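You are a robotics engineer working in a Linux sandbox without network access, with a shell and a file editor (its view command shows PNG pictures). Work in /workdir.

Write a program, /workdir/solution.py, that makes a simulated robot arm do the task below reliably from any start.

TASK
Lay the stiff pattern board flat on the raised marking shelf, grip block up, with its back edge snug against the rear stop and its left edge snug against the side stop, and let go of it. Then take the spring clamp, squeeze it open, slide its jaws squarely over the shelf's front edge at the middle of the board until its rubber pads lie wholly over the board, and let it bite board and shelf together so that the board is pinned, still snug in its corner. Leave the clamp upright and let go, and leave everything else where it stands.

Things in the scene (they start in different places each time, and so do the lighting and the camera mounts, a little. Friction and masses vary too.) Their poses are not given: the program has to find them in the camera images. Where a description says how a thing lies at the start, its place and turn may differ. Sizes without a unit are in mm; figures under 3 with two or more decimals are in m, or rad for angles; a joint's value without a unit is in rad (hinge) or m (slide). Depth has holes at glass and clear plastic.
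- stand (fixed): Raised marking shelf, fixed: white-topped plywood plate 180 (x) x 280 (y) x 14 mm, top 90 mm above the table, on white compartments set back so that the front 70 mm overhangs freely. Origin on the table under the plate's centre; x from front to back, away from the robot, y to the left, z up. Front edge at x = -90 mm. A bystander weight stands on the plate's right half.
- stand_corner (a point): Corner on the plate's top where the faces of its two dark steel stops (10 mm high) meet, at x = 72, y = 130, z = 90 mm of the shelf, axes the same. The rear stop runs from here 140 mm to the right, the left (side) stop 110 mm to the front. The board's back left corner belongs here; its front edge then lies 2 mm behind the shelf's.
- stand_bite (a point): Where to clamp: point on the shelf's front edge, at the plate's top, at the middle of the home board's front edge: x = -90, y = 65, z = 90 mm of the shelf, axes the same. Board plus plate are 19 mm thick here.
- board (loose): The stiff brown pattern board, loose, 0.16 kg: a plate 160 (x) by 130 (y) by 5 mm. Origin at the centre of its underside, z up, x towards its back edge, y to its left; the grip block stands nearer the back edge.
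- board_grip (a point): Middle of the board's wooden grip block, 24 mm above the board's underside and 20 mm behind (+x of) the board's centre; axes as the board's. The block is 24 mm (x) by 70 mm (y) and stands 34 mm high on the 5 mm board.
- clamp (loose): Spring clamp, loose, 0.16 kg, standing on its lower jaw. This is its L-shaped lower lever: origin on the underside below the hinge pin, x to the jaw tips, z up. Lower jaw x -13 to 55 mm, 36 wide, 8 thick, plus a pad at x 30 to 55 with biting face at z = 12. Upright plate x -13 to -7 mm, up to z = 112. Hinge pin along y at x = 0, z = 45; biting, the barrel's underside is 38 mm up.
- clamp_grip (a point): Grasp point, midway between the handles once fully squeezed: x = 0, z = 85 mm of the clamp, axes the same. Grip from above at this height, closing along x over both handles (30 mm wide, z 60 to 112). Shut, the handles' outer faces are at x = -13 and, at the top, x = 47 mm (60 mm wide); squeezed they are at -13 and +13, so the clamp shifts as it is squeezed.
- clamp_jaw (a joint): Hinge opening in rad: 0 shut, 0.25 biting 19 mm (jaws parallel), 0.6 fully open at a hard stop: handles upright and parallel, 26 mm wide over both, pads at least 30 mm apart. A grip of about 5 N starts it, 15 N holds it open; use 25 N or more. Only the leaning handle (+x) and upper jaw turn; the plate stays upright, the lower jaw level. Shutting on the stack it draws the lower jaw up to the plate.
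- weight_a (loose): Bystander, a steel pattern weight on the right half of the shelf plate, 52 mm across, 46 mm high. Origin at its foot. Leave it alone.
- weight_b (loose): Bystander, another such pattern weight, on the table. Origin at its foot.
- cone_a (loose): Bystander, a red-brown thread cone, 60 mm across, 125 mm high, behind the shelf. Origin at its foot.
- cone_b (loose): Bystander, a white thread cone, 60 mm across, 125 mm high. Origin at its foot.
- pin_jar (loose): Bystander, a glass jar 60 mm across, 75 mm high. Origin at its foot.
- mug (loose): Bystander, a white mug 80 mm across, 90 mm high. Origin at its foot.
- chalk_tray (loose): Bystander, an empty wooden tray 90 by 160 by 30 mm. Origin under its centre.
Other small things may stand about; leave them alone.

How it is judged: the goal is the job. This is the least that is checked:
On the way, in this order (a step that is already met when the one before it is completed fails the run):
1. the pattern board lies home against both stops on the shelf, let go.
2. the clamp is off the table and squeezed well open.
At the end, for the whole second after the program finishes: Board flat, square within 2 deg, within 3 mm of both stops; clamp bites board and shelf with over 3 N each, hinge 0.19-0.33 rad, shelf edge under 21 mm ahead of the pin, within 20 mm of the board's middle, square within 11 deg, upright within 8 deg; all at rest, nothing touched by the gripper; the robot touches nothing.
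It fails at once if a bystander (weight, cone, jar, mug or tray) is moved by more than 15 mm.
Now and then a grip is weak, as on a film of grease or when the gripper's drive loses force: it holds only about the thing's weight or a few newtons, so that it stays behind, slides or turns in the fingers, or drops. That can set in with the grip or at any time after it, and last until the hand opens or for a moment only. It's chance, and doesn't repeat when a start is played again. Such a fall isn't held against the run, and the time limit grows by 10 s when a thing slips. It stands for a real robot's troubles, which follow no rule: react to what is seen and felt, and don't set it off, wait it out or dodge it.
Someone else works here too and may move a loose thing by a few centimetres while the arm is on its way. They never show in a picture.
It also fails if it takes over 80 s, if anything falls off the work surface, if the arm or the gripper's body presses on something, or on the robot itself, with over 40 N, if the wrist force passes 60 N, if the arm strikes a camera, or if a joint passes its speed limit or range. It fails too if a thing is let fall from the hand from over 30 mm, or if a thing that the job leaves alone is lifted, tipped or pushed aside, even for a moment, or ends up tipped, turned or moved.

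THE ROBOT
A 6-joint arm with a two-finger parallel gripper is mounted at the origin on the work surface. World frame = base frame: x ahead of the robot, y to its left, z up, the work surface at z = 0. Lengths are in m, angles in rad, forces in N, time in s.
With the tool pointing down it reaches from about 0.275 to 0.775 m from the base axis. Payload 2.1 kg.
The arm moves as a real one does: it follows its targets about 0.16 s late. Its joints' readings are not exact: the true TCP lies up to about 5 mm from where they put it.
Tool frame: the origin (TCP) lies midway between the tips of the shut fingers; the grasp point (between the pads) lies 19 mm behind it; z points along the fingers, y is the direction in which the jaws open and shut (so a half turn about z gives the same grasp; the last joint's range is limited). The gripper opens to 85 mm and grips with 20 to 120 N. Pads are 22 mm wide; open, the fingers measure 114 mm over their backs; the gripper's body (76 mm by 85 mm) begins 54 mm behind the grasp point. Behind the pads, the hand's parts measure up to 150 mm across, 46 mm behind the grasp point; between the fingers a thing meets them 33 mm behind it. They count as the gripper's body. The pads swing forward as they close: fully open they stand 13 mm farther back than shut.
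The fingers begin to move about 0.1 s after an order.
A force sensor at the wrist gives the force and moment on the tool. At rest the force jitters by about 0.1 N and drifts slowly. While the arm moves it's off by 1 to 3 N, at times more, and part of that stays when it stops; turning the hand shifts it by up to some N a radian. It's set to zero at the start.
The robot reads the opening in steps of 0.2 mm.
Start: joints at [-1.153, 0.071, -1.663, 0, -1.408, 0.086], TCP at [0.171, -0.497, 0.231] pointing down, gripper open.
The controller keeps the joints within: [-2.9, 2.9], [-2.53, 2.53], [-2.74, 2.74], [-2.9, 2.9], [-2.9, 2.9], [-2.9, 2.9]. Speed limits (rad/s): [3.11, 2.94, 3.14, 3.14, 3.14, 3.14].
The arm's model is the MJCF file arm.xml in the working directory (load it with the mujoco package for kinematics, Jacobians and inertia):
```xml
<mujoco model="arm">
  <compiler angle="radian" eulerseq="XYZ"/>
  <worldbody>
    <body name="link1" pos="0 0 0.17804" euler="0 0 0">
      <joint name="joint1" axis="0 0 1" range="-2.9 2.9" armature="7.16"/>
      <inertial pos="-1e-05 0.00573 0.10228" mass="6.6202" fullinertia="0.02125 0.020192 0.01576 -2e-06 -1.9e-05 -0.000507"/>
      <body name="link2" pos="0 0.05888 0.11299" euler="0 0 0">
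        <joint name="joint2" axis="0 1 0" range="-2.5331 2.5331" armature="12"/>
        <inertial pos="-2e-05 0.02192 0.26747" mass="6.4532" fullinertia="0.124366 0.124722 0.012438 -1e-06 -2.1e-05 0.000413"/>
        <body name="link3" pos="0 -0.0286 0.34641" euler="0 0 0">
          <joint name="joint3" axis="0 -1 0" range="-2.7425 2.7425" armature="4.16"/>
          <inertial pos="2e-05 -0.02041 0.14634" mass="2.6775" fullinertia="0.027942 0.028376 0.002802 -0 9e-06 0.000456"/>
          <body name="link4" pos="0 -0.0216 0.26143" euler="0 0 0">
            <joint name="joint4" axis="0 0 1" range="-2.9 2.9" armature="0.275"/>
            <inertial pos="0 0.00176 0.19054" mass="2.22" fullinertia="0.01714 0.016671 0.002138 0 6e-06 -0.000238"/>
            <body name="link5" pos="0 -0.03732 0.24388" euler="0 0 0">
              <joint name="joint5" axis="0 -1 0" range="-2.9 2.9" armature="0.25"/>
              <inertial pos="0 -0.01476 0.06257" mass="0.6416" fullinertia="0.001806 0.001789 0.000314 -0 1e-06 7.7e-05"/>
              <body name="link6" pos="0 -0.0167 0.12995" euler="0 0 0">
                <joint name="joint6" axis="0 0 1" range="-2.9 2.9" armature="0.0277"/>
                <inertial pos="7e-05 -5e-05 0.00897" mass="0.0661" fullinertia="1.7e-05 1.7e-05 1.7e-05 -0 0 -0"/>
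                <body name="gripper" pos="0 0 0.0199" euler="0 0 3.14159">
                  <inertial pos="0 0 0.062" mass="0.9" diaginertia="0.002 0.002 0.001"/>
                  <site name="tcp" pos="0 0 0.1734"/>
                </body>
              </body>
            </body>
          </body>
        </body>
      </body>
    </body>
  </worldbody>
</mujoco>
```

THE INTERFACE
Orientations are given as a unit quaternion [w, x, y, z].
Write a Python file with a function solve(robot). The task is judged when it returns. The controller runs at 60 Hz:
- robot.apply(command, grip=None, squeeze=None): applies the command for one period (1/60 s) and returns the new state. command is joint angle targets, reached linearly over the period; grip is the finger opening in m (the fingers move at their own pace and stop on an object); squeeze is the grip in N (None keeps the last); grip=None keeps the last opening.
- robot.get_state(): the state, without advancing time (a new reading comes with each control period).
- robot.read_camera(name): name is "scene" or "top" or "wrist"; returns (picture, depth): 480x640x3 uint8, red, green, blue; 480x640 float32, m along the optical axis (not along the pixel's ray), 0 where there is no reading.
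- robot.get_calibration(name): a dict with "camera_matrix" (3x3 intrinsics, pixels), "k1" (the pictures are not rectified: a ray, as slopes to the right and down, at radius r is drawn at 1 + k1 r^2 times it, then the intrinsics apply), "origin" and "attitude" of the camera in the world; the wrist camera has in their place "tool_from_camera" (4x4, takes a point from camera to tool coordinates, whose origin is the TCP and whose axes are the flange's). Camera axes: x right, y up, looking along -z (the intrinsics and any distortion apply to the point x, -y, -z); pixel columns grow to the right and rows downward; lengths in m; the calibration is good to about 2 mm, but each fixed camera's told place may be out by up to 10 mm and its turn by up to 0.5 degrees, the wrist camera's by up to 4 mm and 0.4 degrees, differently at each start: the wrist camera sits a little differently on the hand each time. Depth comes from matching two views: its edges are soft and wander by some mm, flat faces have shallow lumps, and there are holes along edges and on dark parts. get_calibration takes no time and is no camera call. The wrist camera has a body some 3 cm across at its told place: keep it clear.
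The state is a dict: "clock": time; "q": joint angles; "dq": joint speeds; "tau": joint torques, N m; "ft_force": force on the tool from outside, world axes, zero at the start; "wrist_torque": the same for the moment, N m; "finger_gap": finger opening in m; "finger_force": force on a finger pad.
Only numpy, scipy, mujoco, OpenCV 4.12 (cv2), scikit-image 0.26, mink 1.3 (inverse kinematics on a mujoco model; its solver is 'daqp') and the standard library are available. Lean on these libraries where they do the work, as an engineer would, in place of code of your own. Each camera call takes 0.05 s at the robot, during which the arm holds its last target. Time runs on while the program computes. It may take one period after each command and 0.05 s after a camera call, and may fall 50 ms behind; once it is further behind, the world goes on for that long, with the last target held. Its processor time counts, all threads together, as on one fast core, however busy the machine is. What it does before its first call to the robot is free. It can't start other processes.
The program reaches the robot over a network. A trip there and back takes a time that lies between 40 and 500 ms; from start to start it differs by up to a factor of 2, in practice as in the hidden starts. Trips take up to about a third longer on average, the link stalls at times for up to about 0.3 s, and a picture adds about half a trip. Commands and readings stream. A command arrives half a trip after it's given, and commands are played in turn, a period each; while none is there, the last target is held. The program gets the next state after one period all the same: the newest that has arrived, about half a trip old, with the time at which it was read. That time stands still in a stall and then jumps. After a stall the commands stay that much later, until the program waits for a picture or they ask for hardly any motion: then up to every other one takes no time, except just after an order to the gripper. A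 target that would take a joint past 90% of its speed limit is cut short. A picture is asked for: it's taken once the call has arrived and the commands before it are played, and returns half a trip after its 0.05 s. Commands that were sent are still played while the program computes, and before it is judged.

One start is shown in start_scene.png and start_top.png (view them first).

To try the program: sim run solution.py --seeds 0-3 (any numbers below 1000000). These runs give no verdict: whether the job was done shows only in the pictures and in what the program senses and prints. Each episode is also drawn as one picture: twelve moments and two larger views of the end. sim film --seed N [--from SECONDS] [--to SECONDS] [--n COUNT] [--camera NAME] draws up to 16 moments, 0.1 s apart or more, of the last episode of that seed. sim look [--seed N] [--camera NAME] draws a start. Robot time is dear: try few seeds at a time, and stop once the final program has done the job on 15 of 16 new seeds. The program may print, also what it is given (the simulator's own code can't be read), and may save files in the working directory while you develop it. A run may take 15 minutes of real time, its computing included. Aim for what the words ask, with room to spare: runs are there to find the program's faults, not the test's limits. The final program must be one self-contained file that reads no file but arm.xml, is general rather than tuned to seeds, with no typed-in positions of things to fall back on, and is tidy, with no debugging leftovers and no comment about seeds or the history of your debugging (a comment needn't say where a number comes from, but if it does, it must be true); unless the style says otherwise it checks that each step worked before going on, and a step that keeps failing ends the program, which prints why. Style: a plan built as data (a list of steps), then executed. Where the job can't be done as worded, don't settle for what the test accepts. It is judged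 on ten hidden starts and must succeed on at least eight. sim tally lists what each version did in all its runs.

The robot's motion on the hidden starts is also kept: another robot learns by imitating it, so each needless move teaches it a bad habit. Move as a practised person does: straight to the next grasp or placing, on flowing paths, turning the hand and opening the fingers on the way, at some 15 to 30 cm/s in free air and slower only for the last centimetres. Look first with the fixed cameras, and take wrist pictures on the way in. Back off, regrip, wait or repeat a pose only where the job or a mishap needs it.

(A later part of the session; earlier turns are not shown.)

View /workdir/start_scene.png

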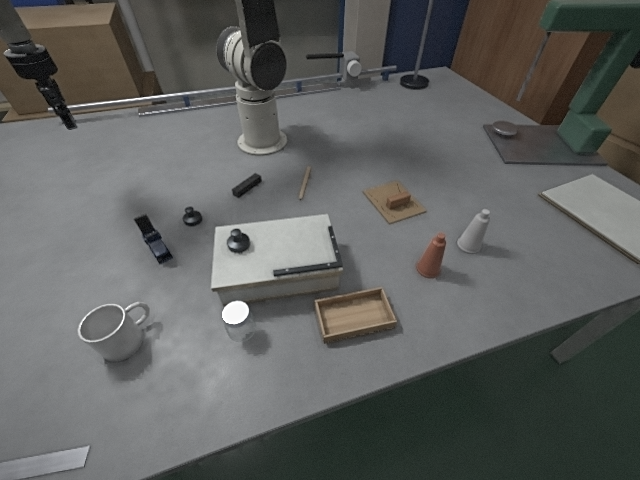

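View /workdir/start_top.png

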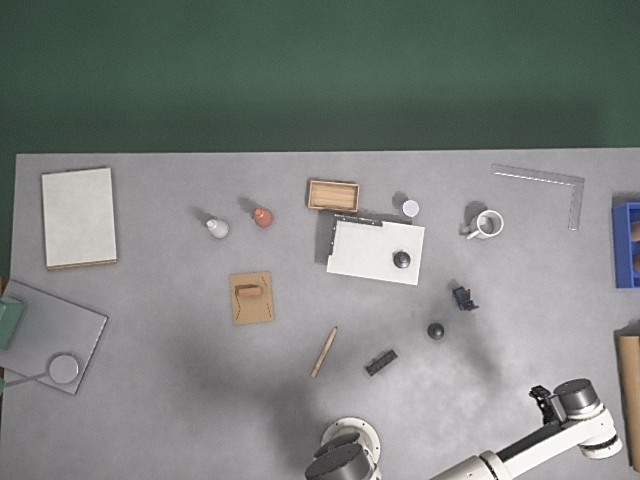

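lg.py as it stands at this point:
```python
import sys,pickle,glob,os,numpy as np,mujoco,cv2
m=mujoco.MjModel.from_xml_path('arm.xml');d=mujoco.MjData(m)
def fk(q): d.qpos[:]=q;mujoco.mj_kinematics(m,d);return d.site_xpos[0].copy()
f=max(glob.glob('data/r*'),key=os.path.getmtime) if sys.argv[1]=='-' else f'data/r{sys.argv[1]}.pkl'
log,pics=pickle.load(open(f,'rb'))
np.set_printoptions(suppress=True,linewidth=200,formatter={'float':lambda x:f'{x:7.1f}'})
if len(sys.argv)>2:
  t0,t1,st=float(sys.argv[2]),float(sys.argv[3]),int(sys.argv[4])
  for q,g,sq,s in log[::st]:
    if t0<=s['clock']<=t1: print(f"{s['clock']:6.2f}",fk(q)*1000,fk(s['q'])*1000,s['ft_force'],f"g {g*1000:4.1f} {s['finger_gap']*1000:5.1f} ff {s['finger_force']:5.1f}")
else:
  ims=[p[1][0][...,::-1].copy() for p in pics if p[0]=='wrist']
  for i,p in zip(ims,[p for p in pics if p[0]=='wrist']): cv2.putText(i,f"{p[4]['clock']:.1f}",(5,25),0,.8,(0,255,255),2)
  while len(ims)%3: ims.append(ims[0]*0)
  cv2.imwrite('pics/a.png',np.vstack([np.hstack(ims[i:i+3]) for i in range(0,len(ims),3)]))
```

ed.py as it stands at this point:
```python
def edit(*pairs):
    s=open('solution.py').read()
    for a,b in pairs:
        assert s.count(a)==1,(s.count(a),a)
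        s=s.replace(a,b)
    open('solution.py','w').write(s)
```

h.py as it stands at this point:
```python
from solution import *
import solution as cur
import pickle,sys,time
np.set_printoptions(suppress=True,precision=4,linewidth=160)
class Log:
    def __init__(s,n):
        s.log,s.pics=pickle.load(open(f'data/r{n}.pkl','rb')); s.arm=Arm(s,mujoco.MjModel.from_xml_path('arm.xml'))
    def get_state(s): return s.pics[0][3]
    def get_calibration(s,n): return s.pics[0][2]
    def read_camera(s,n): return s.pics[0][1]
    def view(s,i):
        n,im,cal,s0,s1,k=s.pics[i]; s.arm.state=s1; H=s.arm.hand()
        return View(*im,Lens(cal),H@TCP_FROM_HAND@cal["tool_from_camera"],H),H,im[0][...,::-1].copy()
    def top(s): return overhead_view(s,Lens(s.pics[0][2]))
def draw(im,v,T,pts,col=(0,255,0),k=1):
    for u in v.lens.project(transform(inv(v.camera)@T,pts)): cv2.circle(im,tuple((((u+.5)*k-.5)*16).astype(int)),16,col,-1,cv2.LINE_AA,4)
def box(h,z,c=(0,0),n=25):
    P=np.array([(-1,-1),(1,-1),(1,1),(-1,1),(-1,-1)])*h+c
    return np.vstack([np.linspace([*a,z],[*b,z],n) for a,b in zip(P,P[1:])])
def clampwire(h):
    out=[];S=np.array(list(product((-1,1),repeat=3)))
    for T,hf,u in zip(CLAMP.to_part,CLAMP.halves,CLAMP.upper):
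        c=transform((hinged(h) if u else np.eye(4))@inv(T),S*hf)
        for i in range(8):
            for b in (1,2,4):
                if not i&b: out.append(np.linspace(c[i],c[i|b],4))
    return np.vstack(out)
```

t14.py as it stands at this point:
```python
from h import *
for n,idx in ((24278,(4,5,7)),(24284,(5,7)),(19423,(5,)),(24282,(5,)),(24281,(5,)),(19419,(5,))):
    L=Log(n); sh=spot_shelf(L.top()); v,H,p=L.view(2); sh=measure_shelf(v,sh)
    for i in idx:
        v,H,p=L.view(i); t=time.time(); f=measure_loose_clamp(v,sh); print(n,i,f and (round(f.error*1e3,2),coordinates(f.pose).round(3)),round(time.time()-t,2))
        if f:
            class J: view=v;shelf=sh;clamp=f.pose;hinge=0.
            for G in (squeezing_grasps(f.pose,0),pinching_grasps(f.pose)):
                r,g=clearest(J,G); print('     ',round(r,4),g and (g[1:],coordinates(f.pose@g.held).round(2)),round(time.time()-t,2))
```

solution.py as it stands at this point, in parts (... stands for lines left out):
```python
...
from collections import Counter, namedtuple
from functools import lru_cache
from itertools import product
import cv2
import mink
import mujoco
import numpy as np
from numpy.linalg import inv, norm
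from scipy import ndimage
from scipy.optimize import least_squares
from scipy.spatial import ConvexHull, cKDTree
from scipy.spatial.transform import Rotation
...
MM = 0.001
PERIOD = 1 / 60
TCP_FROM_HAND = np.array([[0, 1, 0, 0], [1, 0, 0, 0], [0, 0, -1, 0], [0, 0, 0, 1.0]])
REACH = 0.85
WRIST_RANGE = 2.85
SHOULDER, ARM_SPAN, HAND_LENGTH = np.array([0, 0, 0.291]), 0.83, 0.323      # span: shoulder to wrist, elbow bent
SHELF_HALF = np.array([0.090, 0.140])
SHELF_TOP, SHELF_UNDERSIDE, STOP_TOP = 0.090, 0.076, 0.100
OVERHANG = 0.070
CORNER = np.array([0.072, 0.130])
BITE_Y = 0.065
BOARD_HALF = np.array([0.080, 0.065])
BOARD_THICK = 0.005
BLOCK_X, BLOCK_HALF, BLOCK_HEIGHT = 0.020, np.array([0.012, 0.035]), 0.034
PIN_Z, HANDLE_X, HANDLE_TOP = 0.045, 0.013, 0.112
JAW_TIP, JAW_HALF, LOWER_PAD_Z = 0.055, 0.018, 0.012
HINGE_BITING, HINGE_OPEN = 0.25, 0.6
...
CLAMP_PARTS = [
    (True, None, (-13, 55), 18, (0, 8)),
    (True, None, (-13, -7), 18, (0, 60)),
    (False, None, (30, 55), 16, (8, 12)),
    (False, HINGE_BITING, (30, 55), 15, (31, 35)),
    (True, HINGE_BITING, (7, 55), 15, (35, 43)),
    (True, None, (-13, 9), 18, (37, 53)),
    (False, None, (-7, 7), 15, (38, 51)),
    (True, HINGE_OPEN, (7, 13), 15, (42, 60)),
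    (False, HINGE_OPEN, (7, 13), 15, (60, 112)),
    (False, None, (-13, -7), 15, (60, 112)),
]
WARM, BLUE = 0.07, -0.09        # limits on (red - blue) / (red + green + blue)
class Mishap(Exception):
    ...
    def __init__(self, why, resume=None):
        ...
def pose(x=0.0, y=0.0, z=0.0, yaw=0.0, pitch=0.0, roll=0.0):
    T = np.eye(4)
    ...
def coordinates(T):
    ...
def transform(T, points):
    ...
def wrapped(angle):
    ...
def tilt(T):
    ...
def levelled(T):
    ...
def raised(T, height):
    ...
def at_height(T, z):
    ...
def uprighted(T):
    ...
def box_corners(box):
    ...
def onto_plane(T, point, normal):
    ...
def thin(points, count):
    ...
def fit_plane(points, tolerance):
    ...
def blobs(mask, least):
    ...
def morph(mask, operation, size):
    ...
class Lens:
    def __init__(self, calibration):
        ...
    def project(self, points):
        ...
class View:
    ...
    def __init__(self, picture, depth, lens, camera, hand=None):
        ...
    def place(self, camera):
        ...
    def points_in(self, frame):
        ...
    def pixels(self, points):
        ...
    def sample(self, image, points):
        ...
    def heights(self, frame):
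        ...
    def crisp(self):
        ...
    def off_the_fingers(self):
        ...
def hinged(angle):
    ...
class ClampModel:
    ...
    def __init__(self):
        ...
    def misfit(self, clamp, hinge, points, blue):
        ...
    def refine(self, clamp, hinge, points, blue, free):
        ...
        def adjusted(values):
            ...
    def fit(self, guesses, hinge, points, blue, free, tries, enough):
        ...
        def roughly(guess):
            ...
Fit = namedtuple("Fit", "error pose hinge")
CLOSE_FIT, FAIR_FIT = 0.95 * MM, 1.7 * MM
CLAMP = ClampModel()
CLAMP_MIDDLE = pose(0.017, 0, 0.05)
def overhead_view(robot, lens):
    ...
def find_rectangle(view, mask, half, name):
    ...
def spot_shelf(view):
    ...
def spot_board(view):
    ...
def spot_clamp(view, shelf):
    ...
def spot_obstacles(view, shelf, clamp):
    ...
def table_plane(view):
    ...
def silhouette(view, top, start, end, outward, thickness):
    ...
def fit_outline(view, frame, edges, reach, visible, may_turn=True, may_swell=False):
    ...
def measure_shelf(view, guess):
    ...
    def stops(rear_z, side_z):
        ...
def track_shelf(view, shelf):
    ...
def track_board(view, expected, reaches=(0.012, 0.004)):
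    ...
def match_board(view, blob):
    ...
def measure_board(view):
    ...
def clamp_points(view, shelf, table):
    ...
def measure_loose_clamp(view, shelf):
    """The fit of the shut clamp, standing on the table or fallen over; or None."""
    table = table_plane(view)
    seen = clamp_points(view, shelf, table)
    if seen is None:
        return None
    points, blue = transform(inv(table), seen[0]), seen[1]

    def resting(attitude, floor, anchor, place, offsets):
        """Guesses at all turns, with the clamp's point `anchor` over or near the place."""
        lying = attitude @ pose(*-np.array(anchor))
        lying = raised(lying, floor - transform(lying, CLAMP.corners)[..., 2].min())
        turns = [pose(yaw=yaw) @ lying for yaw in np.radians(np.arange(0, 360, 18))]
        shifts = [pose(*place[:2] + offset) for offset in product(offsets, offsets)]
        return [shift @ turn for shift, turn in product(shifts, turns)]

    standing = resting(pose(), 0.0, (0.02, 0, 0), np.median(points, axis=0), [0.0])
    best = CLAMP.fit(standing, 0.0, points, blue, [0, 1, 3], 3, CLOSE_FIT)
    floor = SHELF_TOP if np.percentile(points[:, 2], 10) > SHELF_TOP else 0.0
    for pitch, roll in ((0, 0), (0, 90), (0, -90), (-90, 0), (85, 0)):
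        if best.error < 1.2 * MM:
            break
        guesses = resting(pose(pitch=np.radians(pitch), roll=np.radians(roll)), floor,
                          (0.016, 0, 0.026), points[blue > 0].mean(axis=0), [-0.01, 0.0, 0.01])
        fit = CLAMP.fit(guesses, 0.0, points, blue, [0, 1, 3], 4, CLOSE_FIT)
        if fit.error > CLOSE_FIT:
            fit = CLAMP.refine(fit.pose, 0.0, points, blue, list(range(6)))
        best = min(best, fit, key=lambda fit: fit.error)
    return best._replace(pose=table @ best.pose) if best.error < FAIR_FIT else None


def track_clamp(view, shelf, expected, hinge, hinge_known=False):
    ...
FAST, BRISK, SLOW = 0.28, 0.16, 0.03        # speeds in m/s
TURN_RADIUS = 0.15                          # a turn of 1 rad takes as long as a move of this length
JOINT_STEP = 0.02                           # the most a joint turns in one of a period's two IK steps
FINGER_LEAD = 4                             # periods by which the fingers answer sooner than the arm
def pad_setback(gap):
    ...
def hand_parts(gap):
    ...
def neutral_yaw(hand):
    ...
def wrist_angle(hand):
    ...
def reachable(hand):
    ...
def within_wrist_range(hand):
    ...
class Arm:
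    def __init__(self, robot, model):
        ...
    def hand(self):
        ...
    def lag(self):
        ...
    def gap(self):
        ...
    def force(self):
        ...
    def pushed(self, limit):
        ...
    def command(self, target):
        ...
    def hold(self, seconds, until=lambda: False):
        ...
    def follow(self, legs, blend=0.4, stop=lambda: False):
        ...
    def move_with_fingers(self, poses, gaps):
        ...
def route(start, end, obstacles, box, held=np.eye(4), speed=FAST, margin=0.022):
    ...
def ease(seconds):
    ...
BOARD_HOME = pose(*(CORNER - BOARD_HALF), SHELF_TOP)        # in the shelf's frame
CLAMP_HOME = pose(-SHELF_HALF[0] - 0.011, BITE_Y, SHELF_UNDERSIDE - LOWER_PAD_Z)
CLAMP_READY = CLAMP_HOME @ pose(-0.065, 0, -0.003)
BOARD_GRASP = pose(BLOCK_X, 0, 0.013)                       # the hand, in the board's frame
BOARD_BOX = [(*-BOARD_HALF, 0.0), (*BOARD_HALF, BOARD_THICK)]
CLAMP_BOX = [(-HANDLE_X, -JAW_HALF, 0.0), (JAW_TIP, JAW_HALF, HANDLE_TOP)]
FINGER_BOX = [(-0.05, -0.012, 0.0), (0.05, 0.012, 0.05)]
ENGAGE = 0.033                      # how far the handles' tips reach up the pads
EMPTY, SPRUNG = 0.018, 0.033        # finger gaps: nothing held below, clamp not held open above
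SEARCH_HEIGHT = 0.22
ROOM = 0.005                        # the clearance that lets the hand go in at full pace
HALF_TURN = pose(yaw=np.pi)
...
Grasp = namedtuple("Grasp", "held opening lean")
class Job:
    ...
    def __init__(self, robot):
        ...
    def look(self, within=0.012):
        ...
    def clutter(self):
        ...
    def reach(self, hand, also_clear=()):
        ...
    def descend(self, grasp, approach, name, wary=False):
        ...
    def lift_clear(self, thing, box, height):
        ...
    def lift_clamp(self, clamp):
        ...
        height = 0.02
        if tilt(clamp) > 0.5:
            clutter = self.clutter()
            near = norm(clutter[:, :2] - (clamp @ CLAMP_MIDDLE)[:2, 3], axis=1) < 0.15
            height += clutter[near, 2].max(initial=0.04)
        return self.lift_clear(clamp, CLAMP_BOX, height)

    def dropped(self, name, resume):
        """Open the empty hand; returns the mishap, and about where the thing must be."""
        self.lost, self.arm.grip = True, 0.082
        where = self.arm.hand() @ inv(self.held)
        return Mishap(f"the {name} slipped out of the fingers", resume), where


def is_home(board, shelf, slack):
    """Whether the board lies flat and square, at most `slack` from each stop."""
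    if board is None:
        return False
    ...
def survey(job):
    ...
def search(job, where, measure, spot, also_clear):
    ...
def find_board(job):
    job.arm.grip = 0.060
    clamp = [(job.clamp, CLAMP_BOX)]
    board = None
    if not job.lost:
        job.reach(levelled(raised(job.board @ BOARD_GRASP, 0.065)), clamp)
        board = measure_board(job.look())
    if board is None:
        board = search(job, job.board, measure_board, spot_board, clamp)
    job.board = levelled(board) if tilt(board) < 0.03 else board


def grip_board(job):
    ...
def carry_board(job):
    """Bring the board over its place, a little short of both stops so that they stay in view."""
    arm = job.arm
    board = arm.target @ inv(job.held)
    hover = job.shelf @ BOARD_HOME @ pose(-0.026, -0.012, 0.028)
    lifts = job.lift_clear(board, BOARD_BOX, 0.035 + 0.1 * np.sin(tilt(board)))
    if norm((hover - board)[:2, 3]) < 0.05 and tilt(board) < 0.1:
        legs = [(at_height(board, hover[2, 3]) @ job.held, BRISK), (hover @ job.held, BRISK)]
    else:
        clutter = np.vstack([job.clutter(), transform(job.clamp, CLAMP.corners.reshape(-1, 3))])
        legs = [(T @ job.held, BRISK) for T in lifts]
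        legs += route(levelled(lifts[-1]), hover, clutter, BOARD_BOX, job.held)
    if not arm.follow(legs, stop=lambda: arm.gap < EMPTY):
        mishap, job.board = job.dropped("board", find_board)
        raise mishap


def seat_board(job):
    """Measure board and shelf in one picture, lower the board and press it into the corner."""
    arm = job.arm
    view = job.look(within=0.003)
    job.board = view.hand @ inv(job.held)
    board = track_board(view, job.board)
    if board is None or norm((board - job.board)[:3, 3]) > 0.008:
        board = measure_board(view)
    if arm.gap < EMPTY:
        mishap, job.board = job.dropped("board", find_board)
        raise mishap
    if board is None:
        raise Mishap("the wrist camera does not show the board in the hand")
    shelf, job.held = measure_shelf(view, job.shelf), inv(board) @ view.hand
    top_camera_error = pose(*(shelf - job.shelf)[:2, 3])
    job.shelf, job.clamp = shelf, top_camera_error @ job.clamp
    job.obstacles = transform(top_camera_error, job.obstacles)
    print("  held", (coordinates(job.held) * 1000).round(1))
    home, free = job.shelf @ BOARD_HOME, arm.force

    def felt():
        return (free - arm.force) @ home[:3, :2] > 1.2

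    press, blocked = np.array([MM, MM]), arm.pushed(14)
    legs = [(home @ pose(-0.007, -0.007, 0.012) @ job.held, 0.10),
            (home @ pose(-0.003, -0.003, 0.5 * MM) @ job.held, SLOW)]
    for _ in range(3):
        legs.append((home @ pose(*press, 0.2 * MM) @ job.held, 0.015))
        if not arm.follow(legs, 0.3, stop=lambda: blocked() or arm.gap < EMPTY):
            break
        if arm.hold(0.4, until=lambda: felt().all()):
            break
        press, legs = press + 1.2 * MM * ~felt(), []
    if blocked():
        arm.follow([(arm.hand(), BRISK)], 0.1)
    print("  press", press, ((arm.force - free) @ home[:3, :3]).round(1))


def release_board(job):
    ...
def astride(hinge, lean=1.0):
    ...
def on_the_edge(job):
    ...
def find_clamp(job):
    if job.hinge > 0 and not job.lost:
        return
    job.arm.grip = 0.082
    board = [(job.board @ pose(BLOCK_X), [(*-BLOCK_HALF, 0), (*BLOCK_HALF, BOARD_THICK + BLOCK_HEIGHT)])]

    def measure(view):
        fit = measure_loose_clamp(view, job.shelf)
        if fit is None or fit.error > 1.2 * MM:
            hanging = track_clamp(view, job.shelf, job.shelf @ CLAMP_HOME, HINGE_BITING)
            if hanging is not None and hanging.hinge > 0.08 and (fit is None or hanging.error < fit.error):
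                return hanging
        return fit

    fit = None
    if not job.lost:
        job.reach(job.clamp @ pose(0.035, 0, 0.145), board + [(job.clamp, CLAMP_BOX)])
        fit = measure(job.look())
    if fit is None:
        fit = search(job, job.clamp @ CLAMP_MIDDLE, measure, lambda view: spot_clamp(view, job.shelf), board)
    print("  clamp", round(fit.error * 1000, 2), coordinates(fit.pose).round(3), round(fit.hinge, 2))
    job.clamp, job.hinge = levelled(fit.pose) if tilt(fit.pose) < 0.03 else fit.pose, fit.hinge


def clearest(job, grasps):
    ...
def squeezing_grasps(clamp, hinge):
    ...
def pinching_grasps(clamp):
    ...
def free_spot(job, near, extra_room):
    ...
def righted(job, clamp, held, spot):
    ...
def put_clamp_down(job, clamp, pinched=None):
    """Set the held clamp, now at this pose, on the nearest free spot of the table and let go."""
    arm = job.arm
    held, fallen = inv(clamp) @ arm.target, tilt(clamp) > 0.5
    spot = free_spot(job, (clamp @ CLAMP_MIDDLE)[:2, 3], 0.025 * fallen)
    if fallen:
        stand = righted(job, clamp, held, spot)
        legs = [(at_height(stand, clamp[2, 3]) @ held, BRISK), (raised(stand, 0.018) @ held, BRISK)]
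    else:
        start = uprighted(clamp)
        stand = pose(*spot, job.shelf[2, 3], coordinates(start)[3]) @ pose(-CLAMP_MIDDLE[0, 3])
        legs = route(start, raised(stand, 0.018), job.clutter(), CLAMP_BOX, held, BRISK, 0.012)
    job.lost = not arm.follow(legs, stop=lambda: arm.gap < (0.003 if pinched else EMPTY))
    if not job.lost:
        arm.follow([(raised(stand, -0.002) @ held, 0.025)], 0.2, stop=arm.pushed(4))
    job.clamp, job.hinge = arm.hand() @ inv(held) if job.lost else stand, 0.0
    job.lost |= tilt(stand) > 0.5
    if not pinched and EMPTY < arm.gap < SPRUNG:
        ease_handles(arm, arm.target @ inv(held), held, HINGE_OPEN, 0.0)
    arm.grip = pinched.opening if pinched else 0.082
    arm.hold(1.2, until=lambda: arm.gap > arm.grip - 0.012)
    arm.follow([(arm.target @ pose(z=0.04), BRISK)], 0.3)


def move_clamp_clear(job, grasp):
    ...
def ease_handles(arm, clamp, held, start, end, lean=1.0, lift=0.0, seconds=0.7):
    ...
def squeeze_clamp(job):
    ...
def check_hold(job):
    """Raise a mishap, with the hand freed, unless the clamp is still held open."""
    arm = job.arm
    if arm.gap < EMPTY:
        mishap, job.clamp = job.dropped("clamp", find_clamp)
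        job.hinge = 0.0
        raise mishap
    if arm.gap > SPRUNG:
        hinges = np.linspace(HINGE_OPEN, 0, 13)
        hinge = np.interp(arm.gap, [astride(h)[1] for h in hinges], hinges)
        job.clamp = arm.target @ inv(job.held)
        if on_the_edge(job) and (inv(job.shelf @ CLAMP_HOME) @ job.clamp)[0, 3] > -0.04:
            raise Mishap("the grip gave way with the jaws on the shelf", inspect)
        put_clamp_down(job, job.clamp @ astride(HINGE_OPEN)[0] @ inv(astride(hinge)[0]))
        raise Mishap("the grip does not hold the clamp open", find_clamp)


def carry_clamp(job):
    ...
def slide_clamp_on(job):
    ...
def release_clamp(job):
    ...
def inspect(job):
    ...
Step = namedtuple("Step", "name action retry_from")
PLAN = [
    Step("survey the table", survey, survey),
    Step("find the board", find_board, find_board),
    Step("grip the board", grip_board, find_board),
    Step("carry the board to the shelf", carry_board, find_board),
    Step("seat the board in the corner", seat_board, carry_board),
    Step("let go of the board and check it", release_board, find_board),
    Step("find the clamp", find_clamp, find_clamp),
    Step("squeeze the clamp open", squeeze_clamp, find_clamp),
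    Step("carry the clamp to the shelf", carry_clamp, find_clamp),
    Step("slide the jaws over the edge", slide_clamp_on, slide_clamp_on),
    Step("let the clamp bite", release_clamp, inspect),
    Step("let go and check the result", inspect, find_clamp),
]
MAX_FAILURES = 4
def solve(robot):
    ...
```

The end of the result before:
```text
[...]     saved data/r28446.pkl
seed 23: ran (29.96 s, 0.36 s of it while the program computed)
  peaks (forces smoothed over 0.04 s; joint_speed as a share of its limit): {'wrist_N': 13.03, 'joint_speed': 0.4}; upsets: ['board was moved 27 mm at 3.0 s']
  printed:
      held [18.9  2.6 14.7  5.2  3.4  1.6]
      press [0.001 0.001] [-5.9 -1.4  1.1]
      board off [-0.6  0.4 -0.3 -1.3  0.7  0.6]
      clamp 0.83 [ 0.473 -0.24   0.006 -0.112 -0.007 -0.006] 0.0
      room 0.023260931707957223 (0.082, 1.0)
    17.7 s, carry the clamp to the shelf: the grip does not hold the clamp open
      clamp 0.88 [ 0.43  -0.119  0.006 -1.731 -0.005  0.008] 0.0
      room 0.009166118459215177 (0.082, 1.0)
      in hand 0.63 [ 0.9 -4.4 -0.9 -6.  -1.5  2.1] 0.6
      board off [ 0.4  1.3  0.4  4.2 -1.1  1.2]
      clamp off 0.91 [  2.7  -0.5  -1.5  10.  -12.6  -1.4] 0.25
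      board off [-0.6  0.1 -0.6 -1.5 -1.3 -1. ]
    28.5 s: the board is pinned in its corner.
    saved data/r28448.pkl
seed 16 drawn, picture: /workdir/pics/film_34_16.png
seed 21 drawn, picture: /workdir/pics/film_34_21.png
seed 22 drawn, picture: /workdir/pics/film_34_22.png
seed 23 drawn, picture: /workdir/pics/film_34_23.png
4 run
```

```bash
cd /workdir; python lg.py 28444 3.2 4.6 4; python lg.py 28444 7 9 4; python lg.py 28444
```

View /workdir/pics/a.png

```text
  3.21 [  548.1  -472.1    18.2] [  547.9  -471.9    37.2] [    0.4     0.3     0.0] g 60.0  59.9 ff   0.0
  3.24 [  548.1  -472.1    17.6] [  547.8  -471.9    33.0] [    0.0     0.2    -0.4] g 60.0  59.9 ff   0.0
  3.33 [  548.1  -472.1    17.5] [  547.7  -471.7    24.2] [   -0.4    -0.3    -0.3] g 60.0  59.9 ff   0.0
  3.38 [  548.1  -472.1    17.5] [  547.7  -471.8    21.3] [   -0.3    -0.1    -0.5] g  0.0  59.9 ff   0.0
  3.47 [  548.1  -472.1    17.5] [  547.9  -472.0    18.9] [   -0.2     0.3    -0.2] g  0.0  59.9 ff   0.0
  3.52 [  548.1  -472.1    17.5] [  548.1  -472.1    18.4] [   -0.4     0.2    -0.1] g  0.0  59.9 ff   0.0
  3.59 [  548.1  -472.1    17.5] [  548.3  -472.2    18.4] [   -0.3     0.0     0.0] g  0.0  51.8 ff   0.0
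  3.67 [  548.1  -472.1    17.5] [  548.4  -472.3    18.3] [   -0.4     0.1     0.1] g  0.0  40.5 ff   0.0
  3.73 [  548.1  -472.1    17.5] [  548.3  -472.3    18.3] [   -0.3     0.2     0.0] g  0.0  30.6 ff   0.0
  3.80 [  548.1  -472.1    17.5] [  548.4  -472.3    18.3] [    1.0     0.1     8.9] g  0.0  23.2 ff  42.5
  3.87 [  548.1  -472.1    17.7] [  548.5  -472.3    18.4] [   -0.8     0.8     9.4] g  0.0  23.2 ff  42.5
  3.92 [  548.1  -472.1    19.1] [  548.5  -472.3    18.4] [   -0.9     0.8     9.4] g  0.0  23.2 ff  42.5
  4.00 [  548.1  -472.1    23.2] [  548.5  -472.3    18.3] [   -0.5     0.3     2.3] g  0.0  23.2 ff  41.7
  4.07 [  548.1  -472.1    30.6] [  548.4  -472.3    18.2] [   -0.3    -0.2    -0.2] g  0.0  23.9 ff   8.7
  4.13 [  548.1  -472.1    41.0] [  548.3  -472.2    18.2] [    0.3    -0.4    -0.5] g  0.0  23.9 ff   7.0
  4.19 [  548.1  -471.7    53.7] [  547.5  -471.6    19.0] [    0.1    -0.3    -1.2] g  0.0  23.9 ff   6.8
  4.27 [  548.1  -469.0    67.1] [  546.8  -471.1    23.5] [    0.5    -0.3    -1.6] g  0.0  23.9 ff   6.2
  4.32 [  548.1  -461.6    78.8] [  546.8  -471.1    29.4] [   -0.6     0.4    -1.4] g  0.0  23.9 ff   5.1
  4.40 [  548.1  -448.6    87.1] [  547.4  -471.4    43.5] [   -0.9    -0.6    -0.4] g  0.0  21.7 ff   0.0
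  4.46 [  548.0  -435.5    92.2] [  547.9  -470.8    55.0] [   -0.2    -1.2     0.6] g  0.0  12.3 ff   0.0
  4.54 [  548.0  -429.3    94.6] [  548.6  -466.0    71.2] [    0.1    -1.6     1.0] g  0.0   0.5 ff   0.0
  4.60 [  548.0  -428.9    94.8] [  548.8  -458.4    80.4] [   -0.3    -0.5     0.6] g 60.0   0.0 ff   0.0
  7.00 [  547.8  -471.2    46.9] [  545.1  -469.4    87.0] [   -0.2     0.5    -0.4] g 60.0  59.9 ff   0.0
  7.07 [  547.8  -471.2    37.0] [  546.3  -470.2    76.4] [   -0.1    -0.1    -0.8] g 60.0  59.9 ff   0.0
  7.14 [  547.8  -471.2    29.0] [  547.2  -470.8    64.4] [    0.2     0.5    -0.7] g 60.0  59.9 ff   0.0
  7.21 [  547.8  -471.2    23.3] [  547.5  -471.1    53.7] [   -0.3     0.7    -0.2] g 60.0  59.9 ff   0.0
  7.27 [  547.8  -471.2    20.0] [  547.6  -471.1    44.8] [    0.3    -0.4    -0.8] g 60.0  59.9 ff   0.0
  7.33 [  547.8  -471.2    18.8] [  547.5  -471.0    36.7] [    0.2    -0.2    -0.4] g 60.0  59.9 ff   0.0
  7.39 [  547.8  -471.2    18.6] [  547.5  -471.0    29.1] [    0.3    -0.5    -0.3] g 60.0  59.9 ff   0.0
  7.39 [  547.8  -471.2    18.6] [  547.5  -471.0    29.1] [    0.3    -0.5    -0.3] g  0.0  59.9 ff   0.0
  7.53 [  547.8  -471.2    18.6] [  547.5  -471.0    20.7] [   -0.1    -0.1    -0.2] g  0.0  59.9 ff   0.0
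  7.61 [  547.8  -471.2    18.6] [  547.8  -471.2    19.5] [   -0.4    -0.1     0.2] g  0.0  59.9 ff   0.0
  7.67 [  547.8  -471.2    18.6] [  548.0  -471.4    19.5] [   -0.0    -0.0     0.2] g  0.0  59.4 ff   0.0
  7.72 [  547.8  -471.2    18.6] [  548.1  -471.4    19.5] [   -0.1    -0.1     0.1] g  0.0  51.8 ff   0.0
  7.80 [  547.8  -471.2    18.6] [  548.1  -471.5    19.4] [   -0.2    -0.1     0.3] g  0.0  40.5 ff   0.0
  7.88 [  547.8  -471.2    18.6] [  548.0  -471.4    19.3] [   -0.3    -0.0     0.2] g  0.0  29.3 ff   0.0
  7.92 [  547.8  -471.2    18.6] [  548.1  -471.5    19.4] [    2.4    -2.1     1.7] g  0.0  23.2 ff  40.9
  8.01 [  547.8  -471.2    18.7] [  548.2  -471.5    19.4] [   -0.7     0.7     9.4] g  0.0  23.2 ff  42.2
  8.07 [  547.8  -471.2    19.6] [  548.1  -471.5    19.4] [   -0.8     0.6     9.5] g  0.0  23.2 ff  42.2
  8.13 [  547.8  -471.2    22.9] [  548.1  -471.5    19.3] [   -0.6     0.3     1.4] g  0.0  23.2 ff  41.3
  8.18 [  547.8  -471.2    29.5] [  548.1  -471.5    19.2] [   -0.1    -0.0    -0.3] g  0.0  23.7 ff  18.4
  8.26 [  547.8  -471.2    39.2] [  548.1  -471.4    19.1] [    0.2    -0.2     0.3] g  0.0  23.9 ff   3.4
  8.33 [  547.8  -471.0    51.4] [  547.8  -471.2    19.2] [    0.3    -0.4    -0.7] g  0.0  23.9 ff   2.6
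  8.40 [  547.8  -469.0    64.7] [  546.9  -470.5    20.9] [    0.3    -0.3    -1.0] g  0.0  24.1 ff   2.6
  8.47 [  547.8  -462.6    76.8] [  546.5  -470.2    26.3] [   -0.2    -0.6    -1.1] g  0.0  24.1 ff   1.8
  8.53 [  547.8  -450.6    85.8] [  546.7  -470.4    35.7] [   -0.9     0.2    -0.2] g  0.0  23.9 ff   0.9
  8.60 [  547.8  -434.4    91.6] [  547.2  -470.5    47.8] [    0.0    -0.9    -0.5] g  0.0  18.6 ff   0.0
  8.67 [  547.8  -419.3    95.5] [  547.7  -468.9    60.9] [   -0.2    -1.2    -0.9] g  0.0   8.0 ff   0.0
  8.73 [  547.7  -411.3    97.6] [  548.4  -463.9    73.3] [   -0.4    -1.2    -0.2] g  0.0   0.2 ff   0.0
  8.80 [  547.7  -410.0    98.0] [  548.5  -453.9    83.0] [   -0.6    -1.3    -0.0] g 60.0   0.0 ff   0.0
  8.86 [  547.7  -410.2    98.5] [  548.5  -441.7    89.4] [   -0.4    -0.2     0.0] g 60.0   0.0 ff   0.0
  8.93 [  547.2  -411.3   101.7] [  548.6  -425.9    96.0] [   -0.2     0.5     0.6] g 60.0   0.0 ff   0.0
  9.00 [  546.0  -414.2   109.7] [  549.4  -416.6   100.1] [    0.1     0.9     0.8] g 60.0   0.0 ff   0.0
```

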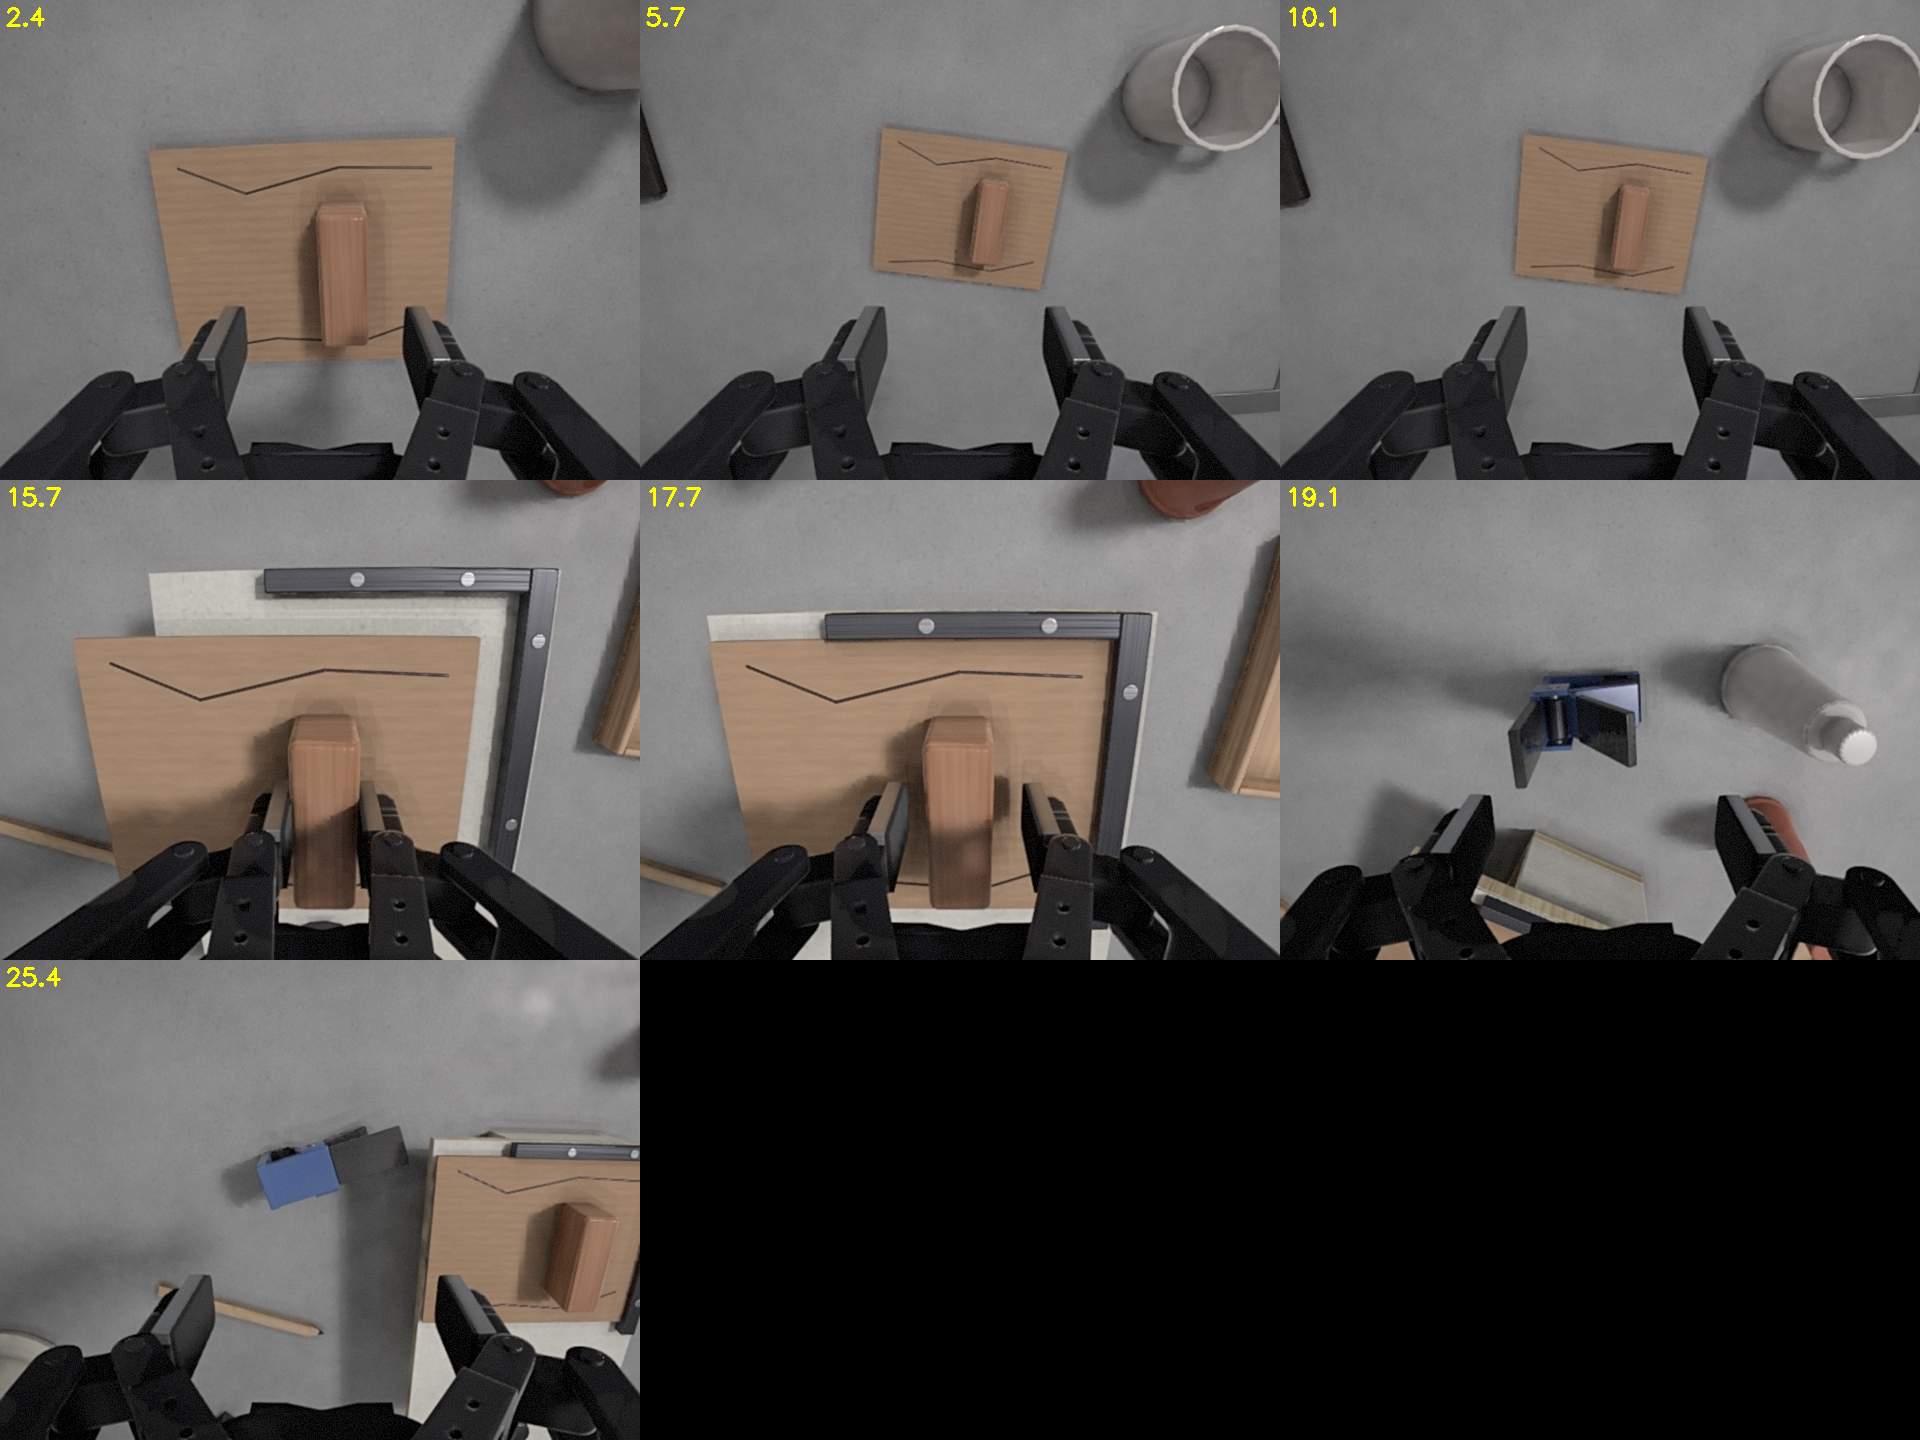

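```bash
cd /workdir; python - <<'E'
from ed import edit
edit(("""    floor = SHELF_TOP if np.percentile(points[:, 2], 10) > SHELF_TOP else 0.0
    for pitch, roll in ((0, 0), (0, 90), (0, -90), (-90, 0), (85, 0)):
        if best.error < 1.2 * MM:
            break
""","""    floor = SHELF_TOP if np.percentile(points[:, 2], 10) > SHELF_TOP else 0.0
    for pitch, roll in ((0, 0), (0, 90), (0, -90), (-90, 0), (95, 0)):
        if best.error < (1.15 * MM if tilt(best.pose) < 0.1 else 0.8 * MM):
            break
"""),
("        best = min(best, fit, key=lambda fit: fit.error)\n","""        if -0.006 < transform(fit.pose, CLAMP.corners)[..., 2].min() - floor < 0.015:
            best = min(best, fit, key=lambda fit: fit.error)
"""),
("""    if not job.lost:
        job.reach(job.clamp @ pose(0.035, 0, 0.145), board""","""    if not job.lost and tilt(job.clamp) < 0.1:
        job.reach(levelled(job.clamp) @ pose(0.035, 0, 0.145), board"""),
("    job.lost |= tilt(stand) > 0.5\n",""),
("    if not job.lost:\n        job.reach(levelled(raised(","    if not job.lost and tilt(job.board) < 0.1:\n        job.reach(levelled(raised("),
('''    def dropped(self, name, resume):
        """Open the empty hand; returns the mishap, and about where the thing must be."""
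        self.lost, self.arm.grip = True, 0.082
        where = self.arm.hand() @ inv(self.held)
        return Mishap(f"the {name} slipped out of the fingers", resume), where
''','''    def note_drop(self, last_seen):
        """About where a thing that left the fingers is: where it was, if it only stayed behind."""
        where = self.arm.hand() @ inv(self.held)
        shift = (where - last_seen)[:3, 3]
        self.lost = not (norm(shift[:2]) < 0.015 and shift[2] < 0.05)
        return where if self.lost else last_seen
'''),
("""        mishap, job.board = job.dropped("board", find_board)
        raise mishap


""","""        job.board = job.note_drop(job.board)
        raise Mishap("the board slipped out of the fingers")


"""),
("""        mishap, job.board = job.dropped("board", find_board)
        raise mishap
""","""        job.lost = True
        raise Mishap("the board slipped out of the fingers", find_board)
"""),
("""        mishap, job.clamp = job.dropped("clamp", find_clamp)
        job.hinge = 0.0
        raise mishap
""","""        job.clamp, job.hinge = job.note_drop(job.clamp), 0.0
        raise Mishap("the clamp slipped out of the fingers", find_clamp)
"""),
)
E
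cat > t16.py <<'E'
from h import *
L=Log(28444); sh=spot_shelf(L.top()); v,H,p=L.view(4); sh=measure_shelf(v,sh)
r0=CLAMP.refine
fits=[]
def rf(*a): f=r0(*a); fits.append(f); return f
CLAMP.refine=rf
v,H,p=L.view(7); f=measure_loose_clamp(v,sh); tb=table_plane(v)
print([(round(float(f.error)*1e3,1),coordinates(f.pose)[2:].round(2).tolist()) for f in fits]); print(f and (f.error,coordinates(f.pose)))
pts,bl=clamp_points(v,sh,tb); p=cv2.resize(p,None,fx=4,fy=4,interpolation=cv2.INTER_CUBIC); q=p.copy()
for c,col in ((1,(255,128,0)),(0,(0,255,255)),(-1,(0,0,255))): draw(p,v,np.eye(4),pts[bl==c],col,4); print(c,np.percentile(pts[bl==c][:,2],[5,50,95]))
if f: draw(q,v,f.pose,clampwire(0),k=4)
u=(v.pixels(np.median(pts,0))*4).astype(int); sl=np.s_[u[1]-300:u[1]+300,u[0]-400:u[0]+400]
cv2.imwrite('pics/a.png',np.hstack([p[sl],q[sl]]))
class J: view=v;shelf=sh;clamp=f.pose;hinge=0.
for G in (squeezing_grasps(f.pose,0),pinching_grasps(f.pose)):
    r,g=clearest(J,G); print('     ',round(r,4),g and (g[1:],coordinates(f.pose@g.held).round(2)))
E
python t16.py; python t14.py | grep -v '^   '
```

View /workdir/pics/a.png

```text
[(5.4, [0.0, 2.84, -0.0, 0.0]), (5.4, [0.0, -2.6, -0.0, 0.0]), (5.2, [0.0, -0.45, -0.0, 0.0]), (5.4, [0.0, -2.63, -0.0, 0.0]), (5.4, [0.0, 2.83, -0.0, 0.0]), (5.3, [0.0, 2.86, -0.0, 0.0]), (5.4, [0.0, 2.81, -0.0, 0.0]), (4.3, [0.03, 2.97, 0.72, -0.24]), (6.0, [0.02, -0.01, -0.0, 1.57]), (6.0, [0.02, 0.14, -0.0, 1.57]), (6.0, [0.02, 0.35, -0.0, 1.57]), (6.0, [0.02, 0.97, -0.0, 1.57]), (3.4, [0.05, -0.09, -0.37, 1.52]), (6.0, [0.02, 0.71, -0.0, -1.57]), (6.0, [0.02, 0.73, -0.0, -1.57]), (6.0, [0.02, 0.74, -0.0, -1.57]), (6.0, [0.02, 0.72, -0.0, -1.57]), (3.1, [0.04, 0.75, -0.06, -1.4]), (3.7, [0.01, -3.09, -1.57, 0.0]), (3.7, [0.01, -3.1, -1.57, 0.0]), (3.7, [0.01, -3.09, -1.57, 0.0]), (3.7, [0.01, -3.11, -1.57, 0.0]), (1.1, [0.09, 0.07, -0.86, 3.13]), (0.9, [0.06, -3.05, 1.48, 3.14])]
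(np.float64(0.0008536799734940835), array([ 0.3592,  0.2246,  0.0613, -3.0073,  1.5024, -3.1013]))
1 [0.0686 0.0709 0.0734]
0 [0.0686 0.069  0.0705]
-1 [0.0647 0.0674 0.0691]
      -inf None
      0.0 ((0.052, None), array([ 0.46,  0.23,  0.05, -1.48, -0.  , -0.14]))
24278 4 (np.float64(0.62), array([ 0.534, -0.434,  0.005,  0.096, -0.004, -0.006])) 0.02
24278 5 (np.float64(0.87), array([ 0.495, -0.291,  0.024,  0.395, -0.039,  1.569])) 0.21
24278 7 (np.float64(0.77), array([ 0.488, -0.287,  0.024,  0.384, -0.001,  1.57 ])) 0.09
24284 5 (np.float64(0.7), array([ 0.44 ,  0.144,  0.001, -0.24 , -0.003, -0.008])) 0.02
24284 7 (np.float64(0.73), array([ 0.441,  0.148,  0.003, -0.212, -0.006,  0.009])) 0.02
19423 5 (np.float64(0.72), array([ 0.515, -0.192,  0.01 ,  0.924, -0.007, -0.315])) 0.07
24282 5 (np.float64(0.83), array([ 0.538,  0.109,  0.002, -0.116, -0.015,  0.002])) 0.02
24281 5 (np.float64(0.84), array([ 0.482,  0.149,  0.01 , -0.386, -0.018,  0.007])) 0.04
19419 5 (np.float64(0.92), array([ 0.483, -0.172,  0.006,  0.037,  0.001, -0.001])) 0.02
```

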